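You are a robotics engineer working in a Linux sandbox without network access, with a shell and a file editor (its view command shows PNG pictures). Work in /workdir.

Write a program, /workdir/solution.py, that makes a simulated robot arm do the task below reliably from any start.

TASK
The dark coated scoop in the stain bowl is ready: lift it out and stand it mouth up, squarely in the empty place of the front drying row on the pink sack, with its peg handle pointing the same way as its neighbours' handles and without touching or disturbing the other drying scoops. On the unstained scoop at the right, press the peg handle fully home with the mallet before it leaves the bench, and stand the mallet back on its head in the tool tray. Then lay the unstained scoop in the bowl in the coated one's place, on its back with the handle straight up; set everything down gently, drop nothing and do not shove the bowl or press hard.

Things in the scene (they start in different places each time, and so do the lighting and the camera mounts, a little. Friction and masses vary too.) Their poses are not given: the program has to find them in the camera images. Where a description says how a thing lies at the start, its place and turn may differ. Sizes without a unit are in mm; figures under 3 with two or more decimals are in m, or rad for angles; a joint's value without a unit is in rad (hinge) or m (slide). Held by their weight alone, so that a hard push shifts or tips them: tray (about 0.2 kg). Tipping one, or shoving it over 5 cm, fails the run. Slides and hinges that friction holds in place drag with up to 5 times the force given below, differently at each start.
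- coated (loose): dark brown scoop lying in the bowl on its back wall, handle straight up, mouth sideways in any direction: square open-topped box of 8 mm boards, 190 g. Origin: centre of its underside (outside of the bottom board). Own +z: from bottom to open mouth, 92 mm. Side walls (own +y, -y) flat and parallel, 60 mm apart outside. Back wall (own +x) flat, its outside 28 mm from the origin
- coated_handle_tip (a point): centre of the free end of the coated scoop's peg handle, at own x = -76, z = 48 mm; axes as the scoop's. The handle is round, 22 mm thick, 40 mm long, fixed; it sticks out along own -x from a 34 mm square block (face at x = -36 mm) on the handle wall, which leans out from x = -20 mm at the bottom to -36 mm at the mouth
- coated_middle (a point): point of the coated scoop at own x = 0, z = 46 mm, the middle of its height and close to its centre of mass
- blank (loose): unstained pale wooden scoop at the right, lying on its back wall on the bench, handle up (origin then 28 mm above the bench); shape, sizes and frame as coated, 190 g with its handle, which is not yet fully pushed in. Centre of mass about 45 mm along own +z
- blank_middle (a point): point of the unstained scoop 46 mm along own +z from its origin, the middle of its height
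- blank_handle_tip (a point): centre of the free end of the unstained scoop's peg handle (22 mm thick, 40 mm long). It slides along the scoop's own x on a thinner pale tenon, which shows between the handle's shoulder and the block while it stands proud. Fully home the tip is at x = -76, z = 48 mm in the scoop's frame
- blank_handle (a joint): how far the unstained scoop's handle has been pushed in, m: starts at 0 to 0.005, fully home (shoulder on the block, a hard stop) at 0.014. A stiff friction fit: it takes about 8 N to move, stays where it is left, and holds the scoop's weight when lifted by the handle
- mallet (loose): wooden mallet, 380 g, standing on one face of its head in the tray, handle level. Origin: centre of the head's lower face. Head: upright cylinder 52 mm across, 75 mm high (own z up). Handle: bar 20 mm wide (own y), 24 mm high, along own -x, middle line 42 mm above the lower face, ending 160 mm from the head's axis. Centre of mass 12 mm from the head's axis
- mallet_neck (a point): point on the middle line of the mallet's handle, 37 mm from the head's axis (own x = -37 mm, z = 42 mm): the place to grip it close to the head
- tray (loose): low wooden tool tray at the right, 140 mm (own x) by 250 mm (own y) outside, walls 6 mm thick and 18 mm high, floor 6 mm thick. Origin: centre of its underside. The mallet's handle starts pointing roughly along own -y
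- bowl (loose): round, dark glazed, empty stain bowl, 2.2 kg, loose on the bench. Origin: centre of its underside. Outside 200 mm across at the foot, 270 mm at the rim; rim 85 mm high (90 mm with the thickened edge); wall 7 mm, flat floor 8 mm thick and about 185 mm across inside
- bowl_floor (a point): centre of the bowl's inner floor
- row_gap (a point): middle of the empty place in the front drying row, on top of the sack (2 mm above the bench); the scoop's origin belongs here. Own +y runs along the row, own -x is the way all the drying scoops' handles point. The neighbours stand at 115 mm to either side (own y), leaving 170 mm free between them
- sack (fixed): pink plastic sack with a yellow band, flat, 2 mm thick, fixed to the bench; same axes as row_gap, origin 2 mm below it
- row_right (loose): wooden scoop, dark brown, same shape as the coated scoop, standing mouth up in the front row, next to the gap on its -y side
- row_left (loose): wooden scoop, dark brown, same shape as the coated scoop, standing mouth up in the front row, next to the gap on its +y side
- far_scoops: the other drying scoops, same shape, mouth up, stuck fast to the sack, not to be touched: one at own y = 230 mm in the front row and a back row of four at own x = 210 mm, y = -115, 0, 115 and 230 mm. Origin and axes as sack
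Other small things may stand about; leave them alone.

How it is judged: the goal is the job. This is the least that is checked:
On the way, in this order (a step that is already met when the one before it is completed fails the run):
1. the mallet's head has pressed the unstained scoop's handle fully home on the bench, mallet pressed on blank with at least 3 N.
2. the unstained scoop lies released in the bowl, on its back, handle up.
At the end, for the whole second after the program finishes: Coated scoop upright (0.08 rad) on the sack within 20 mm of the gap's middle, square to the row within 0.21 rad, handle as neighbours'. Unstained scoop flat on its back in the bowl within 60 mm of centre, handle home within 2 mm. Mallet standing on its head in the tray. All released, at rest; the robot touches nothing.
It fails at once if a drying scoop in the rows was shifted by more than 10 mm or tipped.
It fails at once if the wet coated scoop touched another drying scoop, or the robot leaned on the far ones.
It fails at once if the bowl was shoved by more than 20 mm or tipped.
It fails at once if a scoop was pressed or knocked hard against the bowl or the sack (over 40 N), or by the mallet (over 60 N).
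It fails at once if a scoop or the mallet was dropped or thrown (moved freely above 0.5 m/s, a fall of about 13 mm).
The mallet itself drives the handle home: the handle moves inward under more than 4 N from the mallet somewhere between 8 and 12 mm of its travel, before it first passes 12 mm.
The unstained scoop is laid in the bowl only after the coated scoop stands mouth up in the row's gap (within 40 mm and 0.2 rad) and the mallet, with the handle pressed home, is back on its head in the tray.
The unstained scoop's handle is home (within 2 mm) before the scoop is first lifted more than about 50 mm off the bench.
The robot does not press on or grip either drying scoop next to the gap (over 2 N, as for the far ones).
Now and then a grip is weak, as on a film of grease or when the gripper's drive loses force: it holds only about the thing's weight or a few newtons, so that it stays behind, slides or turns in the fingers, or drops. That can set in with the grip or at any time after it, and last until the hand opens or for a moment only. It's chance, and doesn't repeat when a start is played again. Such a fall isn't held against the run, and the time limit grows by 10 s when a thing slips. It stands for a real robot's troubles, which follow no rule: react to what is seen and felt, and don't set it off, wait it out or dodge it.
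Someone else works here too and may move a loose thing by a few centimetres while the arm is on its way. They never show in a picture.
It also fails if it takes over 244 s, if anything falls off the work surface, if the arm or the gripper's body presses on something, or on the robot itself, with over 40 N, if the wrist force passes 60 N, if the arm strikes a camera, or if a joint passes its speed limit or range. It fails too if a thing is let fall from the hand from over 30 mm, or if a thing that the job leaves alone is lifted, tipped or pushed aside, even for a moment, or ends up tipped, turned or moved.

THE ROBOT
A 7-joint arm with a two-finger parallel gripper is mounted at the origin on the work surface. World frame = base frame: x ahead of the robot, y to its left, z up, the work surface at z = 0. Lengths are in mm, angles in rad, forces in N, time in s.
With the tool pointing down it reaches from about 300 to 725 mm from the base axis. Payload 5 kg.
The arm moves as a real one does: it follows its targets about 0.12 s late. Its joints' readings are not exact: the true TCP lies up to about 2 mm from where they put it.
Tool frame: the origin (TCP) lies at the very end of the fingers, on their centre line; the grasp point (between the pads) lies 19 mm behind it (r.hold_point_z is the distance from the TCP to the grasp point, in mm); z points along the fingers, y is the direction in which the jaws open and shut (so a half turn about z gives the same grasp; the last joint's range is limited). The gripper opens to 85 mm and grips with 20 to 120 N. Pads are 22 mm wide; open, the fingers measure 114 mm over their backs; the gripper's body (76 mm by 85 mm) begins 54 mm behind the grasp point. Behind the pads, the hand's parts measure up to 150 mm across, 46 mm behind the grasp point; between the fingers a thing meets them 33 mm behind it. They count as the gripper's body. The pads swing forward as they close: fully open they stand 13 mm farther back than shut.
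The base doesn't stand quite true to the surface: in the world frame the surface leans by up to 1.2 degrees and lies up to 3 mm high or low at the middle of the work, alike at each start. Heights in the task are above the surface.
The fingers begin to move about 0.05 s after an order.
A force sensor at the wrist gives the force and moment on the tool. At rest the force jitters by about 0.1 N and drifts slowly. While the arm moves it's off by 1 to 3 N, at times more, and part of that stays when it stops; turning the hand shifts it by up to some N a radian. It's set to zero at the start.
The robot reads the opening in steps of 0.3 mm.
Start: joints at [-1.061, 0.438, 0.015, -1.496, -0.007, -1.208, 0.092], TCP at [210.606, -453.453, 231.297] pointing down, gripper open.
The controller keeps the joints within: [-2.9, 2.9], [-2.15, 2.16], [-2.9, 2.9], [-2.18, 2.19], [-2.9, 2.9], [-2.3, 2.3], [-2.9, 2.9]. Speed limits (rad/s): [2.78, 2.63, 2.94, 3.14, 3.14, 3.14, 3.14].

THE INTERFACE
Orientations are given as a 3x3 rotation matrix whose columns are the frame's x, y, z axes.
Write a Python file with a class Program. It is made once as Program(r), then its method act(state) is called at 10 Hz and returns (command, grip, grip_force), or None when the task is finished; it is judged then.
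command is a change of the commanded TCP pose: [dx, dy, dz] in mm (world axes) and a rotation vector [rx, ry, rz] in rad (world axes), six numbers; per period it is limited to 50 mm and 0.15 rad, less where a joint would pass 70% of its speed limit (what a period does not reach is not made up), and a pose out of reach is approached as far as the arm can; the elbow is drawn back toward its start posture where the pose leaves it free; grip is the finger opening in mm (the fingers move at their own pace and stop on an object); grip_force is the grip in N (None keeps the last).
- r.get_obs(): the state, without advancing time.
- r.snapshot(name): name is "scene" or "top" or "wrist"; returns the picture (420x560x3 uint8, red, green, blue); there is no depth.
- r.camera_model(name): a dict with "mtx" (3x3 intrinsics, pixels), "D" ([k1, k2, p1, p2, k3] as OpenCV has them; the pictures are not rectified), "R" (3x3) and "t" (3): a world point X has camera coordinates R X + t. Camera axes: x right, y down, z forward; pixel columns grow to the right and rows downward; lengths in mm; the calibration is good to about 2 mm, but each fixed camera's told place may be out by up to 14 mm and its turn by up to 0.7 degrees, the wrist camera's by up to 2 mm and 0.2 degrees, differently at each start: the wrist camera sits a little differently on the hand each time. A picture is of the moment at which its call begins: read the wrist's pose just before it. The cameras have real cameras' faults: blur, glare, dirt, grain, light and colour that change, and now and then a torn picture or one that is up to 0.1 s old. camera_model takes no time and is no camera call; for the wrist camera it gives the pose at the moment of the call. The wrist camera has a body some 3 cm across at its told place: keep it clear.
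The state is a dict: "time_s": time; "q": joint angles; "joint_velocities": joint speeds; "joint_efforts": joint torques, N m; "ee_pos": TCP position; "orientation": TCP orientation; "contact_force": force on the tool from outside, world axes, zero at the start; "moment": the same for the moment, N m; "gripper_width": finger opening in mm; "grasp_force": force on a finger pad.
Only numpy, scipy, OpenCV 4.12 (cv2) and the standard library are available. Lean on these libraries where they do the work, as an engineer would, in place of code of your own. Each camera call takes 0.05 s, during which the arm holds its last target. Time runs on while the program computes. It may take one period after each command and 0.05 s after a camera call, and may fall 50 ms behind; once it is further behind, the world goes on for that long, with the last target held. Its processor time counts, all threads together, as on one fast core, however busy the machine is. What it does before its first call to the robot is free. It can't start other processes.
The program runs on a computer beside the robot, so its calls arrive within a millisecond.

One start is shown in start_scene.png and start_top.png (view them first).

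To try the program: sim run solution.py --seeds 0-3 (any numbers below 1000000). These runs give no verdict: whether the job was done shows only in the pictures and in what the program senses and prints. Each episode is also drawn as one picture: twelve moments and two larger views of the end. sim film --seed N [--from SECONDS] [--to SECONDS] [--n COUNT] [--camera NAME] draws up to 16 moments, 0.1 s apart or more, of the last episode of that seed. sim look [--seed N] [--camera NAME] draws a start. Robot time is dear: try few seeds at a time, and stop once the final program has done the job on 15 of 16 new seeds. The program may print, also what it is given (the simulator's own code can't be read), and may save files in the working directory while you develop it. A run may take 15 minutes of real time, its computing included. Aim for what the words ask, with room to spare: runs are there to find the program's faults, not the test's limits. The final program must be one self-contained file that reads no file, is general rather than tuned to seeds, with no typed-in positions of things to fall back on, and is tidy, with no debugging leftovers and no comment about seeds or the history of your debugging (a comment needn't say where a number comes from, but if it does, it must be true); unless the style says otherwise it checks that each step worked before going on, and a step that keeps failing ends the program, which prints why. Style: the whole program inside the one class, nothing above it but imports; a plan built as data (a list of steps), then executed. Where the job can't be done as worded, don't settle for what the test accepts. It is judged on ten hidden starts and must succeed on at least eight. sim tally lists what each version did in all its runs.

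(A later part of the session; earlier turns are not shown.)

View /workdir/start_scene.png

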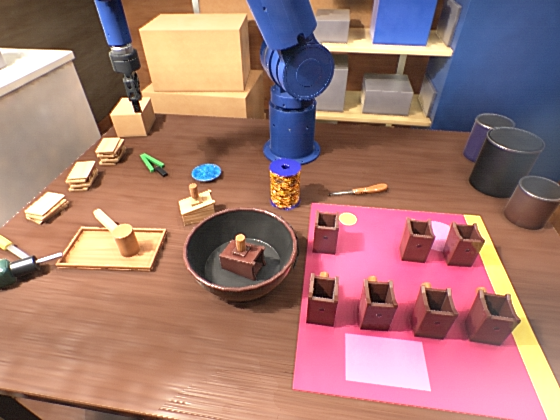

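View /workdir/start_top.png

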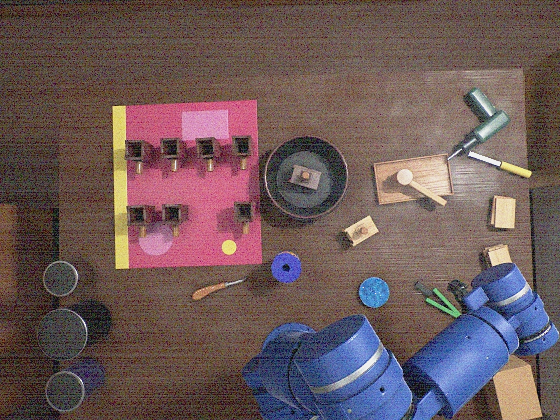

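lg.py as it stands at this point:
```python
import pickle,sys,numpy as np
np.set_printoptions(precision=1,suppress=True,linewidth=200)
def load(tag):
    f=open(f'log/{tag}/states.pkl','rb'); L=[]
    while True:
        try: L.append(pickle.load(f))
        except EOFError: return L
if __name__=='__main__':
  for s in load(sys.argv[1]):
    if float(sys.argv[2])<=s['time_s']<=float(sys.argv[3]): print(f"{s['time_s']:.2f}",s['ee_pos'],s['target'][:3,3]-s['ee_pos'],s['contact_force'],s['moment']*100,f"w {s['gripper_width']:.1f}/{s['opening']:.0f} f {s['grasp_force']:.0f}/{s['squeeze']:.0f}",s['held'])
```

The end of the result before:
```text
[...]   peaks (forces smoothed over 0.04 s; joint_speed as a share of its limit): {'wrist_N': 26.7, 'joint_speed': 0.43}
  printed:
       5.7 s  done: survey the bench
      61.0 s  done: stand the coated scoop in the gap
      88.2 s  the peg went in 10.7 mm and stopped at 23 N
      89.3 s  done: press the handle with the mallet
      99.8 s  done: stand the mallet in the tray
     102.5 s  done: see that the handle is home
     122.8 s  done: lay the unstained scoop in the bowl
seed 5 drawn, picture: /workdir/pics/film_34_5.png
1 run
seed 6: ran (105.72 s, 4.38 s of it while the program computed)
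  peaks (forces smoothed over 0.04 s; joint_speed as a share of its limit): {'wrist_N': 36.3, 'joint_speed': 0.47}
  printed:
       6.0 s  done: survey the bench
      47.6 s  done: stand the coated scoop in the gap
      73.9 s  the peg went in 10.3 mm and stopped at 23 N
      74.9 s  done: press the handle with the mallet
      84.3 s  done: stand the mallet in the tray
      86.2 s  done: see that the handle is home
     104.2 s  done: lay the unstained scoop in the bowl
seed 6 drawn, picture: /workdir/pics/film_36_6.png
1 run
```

```bash
cd /workdir; for s in 1 4 5 6; do echo == $s; grep -v "done\|pick\|site" log/$s/trace.txt | cut -c1-110; done; cat > peaks.py <<'E'
from lg import *
for t in sys.argv[1:]:
    L=load(t); last=-9; out=[]
    F=np.array([np.linalg.norm(s['contact_force']) for s in L])
    for i,s in enumerate(L):
        if F[i]>12 and F[i]==F[max(0,i-8):i+8].max(): out.append(f"{s['time_s']:.1f}:{F[i]:.0f}({s['held']},w{s['gripper_width']:.0f})")
    print(t,' '.join(out))
E
python3 peaks.py 1 4 5 6
```

View /workdir/pics/film_33_4.png

```text
== 1
   8.6 [2] look coated views 1 q 0.58 rival 0.33 at [633.8   9.6  36.5] down [ 1.    0.02 -0.01] err [324.84  
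  12.3 [3] track coated 3.1 [0.52, 0.52, 0.28, 0.52]
  14.5 [4] track coated 0.3 [0.54, 0.54, 0.44, 0.46]
  17.6 [5] hold False [ 0.1 -1.6  3.2] q 0.55 w 59.1 f 75
  21.1 [6] hold False [ 0.3 -1.2  3.5] q 0.45 w 59.1 f 75
  24.8 [6] touch after 19.7 low 9.6 F 5.4
  28.0 [7] look coated views 1 q 0.57 rival 0.50 at [635.1   7.9  54.5] down [ 0.    0.02 -1.  ] err [367.81  
  29.6 [8] track coated 1.0 [0.54, 0.54, 0.24, 0.19]
  31.2 [9] track coated 0.4 [0.56, 0.56, 0.27, 0.28]
  34.1 [10] hold False [ 0.3 -1.7 -1.1] q 0.46 w 59.1 f 75
  39.5 [11] hold False [-0.1 -1.6 -1.2] q 0.39 w 59.1 f 75
  43.2 [11] touch after 20.7 low 2.2 F 5.1
  47.4 [12] look coated views 1 q 0.52 rival 0.37 at [573.1 370.3  48.8] down [ 0.02 -0.   -1.  ] err [0.09 0.
  52.0 [13] look blank views 1 q 0.54 rival 0.44 at [ 465.3 -371.8   32.3] down [ 1.   -0.02  0.01]
  54.4 [14] look mallet views 1 q 0.50 rival 0.22 at [ 623.2 -237.6   45.3] down [ 0.   -0.02 -1.  ]
  57.1 [15] track mallet 2.0 [0.55, 0.55, 0.32, 0.32]
  58.7 [16] track mallet 0.1 [0.48, 0.48, 0.35, 0.35]
  61.6 [17] hold False [ 1.5 -1.9 -0. ] q 0.39 w 50.2 f 119
  64.8 [18] hold False [ 1.9 -1.8  0.3] q 0.39 w 50.2 f 120
  64.8 [18] track blank 1.0 [0.61, 0.61, 0.34, 0.27]
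  71.3 [18] touch after 19.2 low 113.8 F 7.0
  75.4 [18] the peg went in 9.3 mm and stopped at 22 N
  76.4 [19] hold False [ 0.6 -0.8  1.6] q 0.31 w 50.2 f 120
  79.0 [20] hold False [ 1.9 -1.7 -0.7] q 0.39 w 50.2 f 120
  82.9 [20] touch after 20.3 low 6.8 F 6.9
  86.1 [21] look mallet views 1 q 0.59 rival 0.24 at [ 596.2 -253.8   45.8] down [ 0.   -0.02 -1.  ]
  87.7 [22] look blank views 1 q 0.48 rival 0.34 at [ 465.5 -371.4   32.3] down [ 1.   -0.02  0.01]
  87.7 [22] handle [0.48, 0.48, 0.53]
  89.7 [23] look blank views 1 q 0.53 rival 0.40 at [ 465.5 -371.4   32.3] down [ 1.   -0.02  0.01]
  91.5 [24] track blank 0.2 [0.53, 0.53, 0.53, 0.21]
  93.5 [25] track blank 0.4 [0.49, 0.49, 0.26, 0.22]
  96.4 [26] hold False [ 0.5 -2.3  0.1] q 0.45 w 20.5 f 68
 101.2 [27] hold False [ 0.6 -2.4 -0.4] q 0.49 w 20.5 f 68
 105.4 [27] touch after 20.9 low 8.1 F 7.2
 108.4 [28] look blank views 1 q 0.54 rival 0.36 at [631.3  10.   36.6] down [ 1.   -0.02  0.01]
== 4
   8.5 [2] look coated views 1 q 0.51 rival 0.29 at [435.6  15.6  39.9] down [ 1.    0.01 -0.01] err [327.33  
  10.4 [3] track coated 1.4 [0.56, 0.56, 0.55, 0.56]
  12.7 [4] track coated 1.3 [0.55, 0.55, 0.53, 0.55]
  15.8 [5] hold False [ 1.  -0.1  2.8] q 0.50 w 20.2 f 68
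  18.6 [6] hold False [ 1.1 -0.1  2.7] q 0.50 w 20.2 f 68
  22.6 [6] touch after 20.3 low 8.6 F 7.7
  25.4 [7] look coated views 1 q 0.56 rival 0.27 at [438.2  16.8  39.9] down [ 1.    0.02 -0.  ] err [325.9   
  29.2 [8] track coated 1.7 [0.53, 0.53, 0.26, 0.21]
  31.1 [9] track coated 0.1 [0.53, 0.53, 0.4, 0.3]
  34.1 [10] the coated has slipped by 8 mm and 0.01 rad
  34.1 [10] hold True [-3.5 -0.5  7.1] q 0.50 w 58.9 f 79
  37.4 [10] touch after 9.6 low 5.0 F 9.3
  39.0 [10] setback (stand the coated scoop in the gap): the coated slipped as it was lifted
  41.1 [11] look coated views 1 q 0.57 rival 0.29 at [436.2  15.4  39.9] down [ 1.    0.02 -0.  ] err [328.11 
  43.5 [12] track coated 0.1 [0.54, 0.54, 0.5, 0.51]
  45.2 [13] track coated 0.3 [0.54, 0.54, 0.4, 0.3]
  48.1 [14] hold False [-1.8 -0.5  2.6] q 0.52 w 59.1 f 75
  51.7 [15] hold False [-0.8 -0.3  4.8] q 0.52 w 59.1 f 75
  56.5 [15] touch after 22.7 low 6.5 F 6.5
  60.2 [16] look coated views 1 q 0.53 rival 0.41 at [433.6  14.6  58. ] down [ 0.    0.02 -1.  ] err [368.88 
  62.2 [17] track coated 0.5 [0.58, 0.58, 0.33, 0.18]
  63.8 [18] track coated 0.2 [0.58, 0.58, 0.29, 0.28]
  66.7 [19] hold False [ 0.1 -0.4  0.8] q 0.45 w 59.1 f 75
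  71.5 [20] hold False [-0.5 -0.2  0.9] q 0.40 w 59.1 f 75
  75.1 [20] touch after 20.4 low 2.5 F 5.0
  79.1 [21] look coated views 1 q 0.50 rival 0.40 at [604.  343.9  48.3] down [ 0.02  0.   -1.  ] err [2.41 0.
  83.2 [22] look blank views 1 q 0.54 rival 0.27 at [ 478.8 -224.9   31.7] down [ 1.    0.02 -0.  ]
  85.5 [23] look mallet views 1 q 0.58 rival 0.32 at [ 665.9 -183.6   44.4] down [-0.   -0.02 -1.  ]
  87.5 [24] track mallet 2.4 [0.5, 0.48, 0.33, 0.29]
  89.2 [25] track mallet 1.3 [0.47, 0.47, 0.36, 0.34]
  92.1 [26] hold False [0.2 0.5 2.9] q 0.37 w 50.2 f 119
  95.1 [27] hold False [ 1.7 -0.4  1.2] q 0.40 w 50.2 f 119
  95.1 [27] track blank 0.8 [0.59, 0.59, 0.35, 0.3]
 100.8 [27] touch after 16.8 low 116.2 F 8.0
 106.1 [27] the peg went in 11.7 mm and stopped at 27 N
 107.2 [28] hold False [ 1.6 -0.4  0.1] q 0.36 w 50.2 f 120
 109.9 [29] hold False [1.  0.  1.5] q 0.38 w 50.2 f 120
 113.8 [29] touch after 20.3 low 6.8 F 6.8
 116.7 [30] look mallet views 1 q 0.60 rival 0.36 at [ 661.2 -207.1   44.6] down [ 0.   -0.02 -1.  ]
 118.6 [31] look blank views 1 q 0.47 rival 0.22 at [ 478.9 -224.9   31.7] down [ 1.    0.02 -0.  ]
 118.6 [31] handle [0.48, 0.47, 0.53]
 119.4 [32] look blank views 1 q 0.52 rival 0.26 at [ 478.7 -224.9   31.7] down [ 1.    0.02 -0.  ]
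 121.5 [33] track blank 0.7 [0.53, 0.54, 0.54, 0.35]
 123.1 [34] track blank 0.3 [0.56, 0.56, 0.24, 0.29]
 126.1 [35] hold False [ 0.1 -0.4  2.6] q 0.45 w 20.2 f 68
 131.0 [36] hold False [ 0.4 -0.3  1.1] q 0.53 w 20.2 f 68
 135.1 [36] touch after 20.6 low 8.2 F 13.9
 138.2 [37] look blank views 1 q 0.56 rival 0.32 at [433.1  16.2  40. ] down [ 1.    0.02 -0.  ]
== 5
   8.3 [2] look coated views 1 q 0.51 rival 0.42 at [656.7 -20.3  36.2] down [1.   0.01 0.01] err [357.38   1.
   9.8 [3] track coated 1.5 [0.43, 0.43, 0.41, 0.43]
  11.4 [4] track coated 0.5 [0.44, 0.44, 0.28, 0.39]
  14.3 [5] hold False [0.4 0.  1.9] q 0.40 w 20.2 f 68
  17.2 [6] hold False [1.4 0.5 2.7] q 0.46 w 20.2 f 69
  21.1 [6] touch after 20.3 low 8.5 F 3.7
  24.0 [7] look coated views 1 q 0.48 rival 0.37 at [659.4 -23.7  36.2] down [ 1.    0.02 -0.  ] err [347.49  
  26.9 [8] track coated 3.1 [0.43, 0.43, 0.26, 0.26]
  29.1 [9] track coated 0.1 [0.34, 0.34, 0.22, 0.2]
  32.1 [10] hold False [1.6 0.2 1.9] q 0.26 w 59.1 f 75
  35.2 [11] hold False [3.4 0.3 1.6] q 0.51 w 59.1 f 75
  38.6 [11] touch after 18.8 low 10.5 F 4.9
  43.2 [12] look coated views 1 q 0.66 rival 0.42 at [659.2 -28.5  54.2] down [ 0.    0.02 -1.  ] err [395.16 
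  44.5 [13] track coated 1.3 [0.61, 0.61, 0.17, 0.21]
  46.2 [14] track coated 0.8 [0.64, 0.64, 0.25, 0.23]
  49.0 [15] hold False [-0.2  0.2  0.8] q 0.50 w 59.1 f 75
  54.7 [16] hold False [-0.2  0.1  2.5] q 0.44 w 59.1 f 75
  58.3 [16] touch after 20.7 low 2.2 F 4.8
  61.0 [17] look coated views 1 q 0.53 rival 0.36 at [593.5 361.3  48.5] down [ 0.02  0.   -1.  ] err [1.33 0.
  64.3 [18] look blank views 1 q 0.52 rival 0.42 at [ 367.7 -369.4   33.9] down [1.   0.01 0.01]
  65.8 [19] look mallet views 1 q 0.54 rival 0.40 at [ 519.4 -391.    47.4] down [-0.   -0.02 -1.  ]
  69.6 [20] track mallet 3.3 [0.54, 0.53, 0.34, 0.31]
  72.0 [21] track mallet 1.2 [0.48, 0.48, 0.34, 0.32]
  75.3 [22] hold False [0.8 0.2 0.3] q 0.32 w 50.2 f 119
  77.6 [23] hold False [0.4 0.5 1.8] q 0.42 w 50.2 f 119
  77.6 [23] track blank 5.0 [0.63, 0.63, 0.62, 0.31]
  83.7 [23] touch after 17.7 low 115.3 F 9.4
  88.2 [23] the peg went in 10.7 mm and stopped at 23 N
  89.3 [24] hold False [0.3 0.3 2.2] q 0.33 w 50.2 f 120
  91.8 [25] hold False [0.7 0.3 0.5] q 0.30 w 50.2 f 119
  95.7 [25] touch after 20.0 low 6.9 F 4.5
  99.8 [26] look mallet views 1 q 0.49 rival 0.36 at [ 519.2 -396.7   47.4] down [-0.   -0.02 -1.  ]
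 102.5 [27] look blank views 1 q 0.48 rival 0.28 at [ 367.3 -367.4   33.9] down [1.   0.01 0.01]
 102.5 [27] handle [0.49, 0.48, 0.55]
 104.5 [28] look blank views 1 q 0.54 rival 0.34 at [ 366.9 -367.4   33.9] down [1.   0.01 0.01]
 106.4 [29] track blank 0.5 [0.59, 0.59, 0.25, 0.26]
 108.0 [30] track blank 0.5 [0.6, 0.6, 0.6, 0.24]
 111.0 [31] hold False [0.1 0.5 2.6] q 0.56 w 20.2 f 68
 115.9 [32] hold False [0.3 0.5 2.1] q 0.59 w 20.2 f 68
 120.0 [32] touch after 20.6 low 8.6 F 6.3
 122.8 [33] look blank views 1 q 0.58 rival 0.30 at [655.6 -21.8  36.2] down [1.   0.01 0.01]
== 6
   8.9 [2] look coated views 1 q 0.49 rival 0.28 at [577.8 -31.   37.6] down [ 1.    0.01 -0.02] err [343.97  
  13.2 [3] track coated 4.0 [0.36, 0.36, 0.2, 0.17]
  15.0 [4] track coated 1.0 [0.32, 0.32, 0.2, 0.17]
  18.1 [5] hold False [0.6 0.2 1. ] q 0.30 w 59.1 f 75
  22.0 [6] hold False [ 1.4  0.4 -0.1] q 0.54 w 59.1 f 75
  25.4 [6] touch after 18.8 low 10.5 F 4.9
  29.7 [7] look coated views 1 q 0.56 rival 0.38 at [580.1 -35.   55.6] down [-0.    0.02 -1.  ] err [366.89  
  31.0 [8] track coated 0.7 [0.51, 0.51, 0.22, 0.22]
  32.7 [9] track coated 0.4 [0.55, 0.55, 0.25, 0.17]
  35.6 [10] hold False [-1.   0.   0.2] q 0.37 w 59.1 f 75
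  41.0 [11] hold False [-0.8  0.2 -1. ] q 0.43 w 59.1 f 75
  44.7 [11] touch after 20.7 low 2.3 F 4.6
  47.6 [12] look coated views 1 q 0.52 rival 0.34 at [576.6 331.6  48.8] down [ 0.02  0.   -1.  ] err [0.26 0.
  50.5 [13] look blank views 1 q 0.57 rival 0.32 at [ 468.6 -334.9   32.1] down [ 1.    0.   -0.02]
  52.0 [14] look mallet views 1 q 0.55 rival 0.30 at [ 620.7 -329.2   45.5] down [ 0.01 -0.01 -1.  ]
  55.0 [15] track mallet 0.9 [0.49, 0.49, 0.34, 0.21]
  57.3 [16] track mallet 1.0 [0.33, 0.33, 0.27, 0.24]
  60.1 [17] hold False [0.  1.1 1.4] q 0.31 w 50.2 f 119
  63.3 [18] hold False [ 1.2  0.3 -0.8] q 0.42 w 50.2 f 119
  63.3 [18] track blank 0.9 [0.6, 0.6, 0.6, 0.6]
  69.4 [18] touch after 18.0 low 114.9 F 6.1
  73.9 [18] the peg went in 10.3 mm and stopped at 23 N
  74.9 [19] hold False [0.7 0.4 0.1] q 0.34 w 50.2 f 120
  77.5 [20] hold False [0.1 1.1 1. ] q 0.34 w 50.2 f 119
  81.4 [20] touch after 20.3 low 6.8 F 6.0
  84.3 [21] look mallet views 1 q 0.58 rival 0.30 at [ 620.9 -324.5   45.5] down [ 0.01 -0.02 -1.  ]
  86.2 [22] look blank views 1 q 0.57 rival 0.30 at [ 468.7 -333.9   32.1] down [ 1.    0.   -0.02]
  86.2 [22] handle [0.59, 0.57, 0.63]
  87.0 [23] look blank views 1 q 0.63 rival 0.30 at [ 468.7 -333.8   32.1] down [ 1.    0.   -0.02]
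  88.5 [24] track blank 1.2 [0.56, 0.56, 0.25, 0.57]
  90.2 [25] track blank 0.4 [0.55, 0.55, 0.55, 0.23]
  93.1 [26] hold False [ 0.9  0.  -1. ] q 0.50 w 20.2 f 68
  97.6 [27] hold False [ 1.1  0.3 -1.5] q 0.51 w 20.2 f 68
 101.6 [27] touch after 20.6 low 8.4 F 6.9
 104.2 [28] look blank views 1 q 0.53 rival 0.30 at [578.  -30.3  37.6] down [ 1.    0.   -0.02]
1 17.1:13(coated,w59) 33.5:29(coated,w59) 61.0:37(mallet,w50) 75.5:23(mallet,w50) 95.8:28(blank,w21)
4 47.5:15(coated,w59) 66.1:20(coated,w59) 91.5:38(mallet,w50) 106.2:25(mallet,w50) 135.2:13(blank,w20)
5 48.4:27(coated,w59) 74.4:21(None,w52) 88.2:20(mallet,w50)
6 17.2:18(coated,w60) 35.0:37(coated,w59) 59.5:26(mallet,w50) 74.0:20(mallet,w50) 92.5:16(blank,w21)
```

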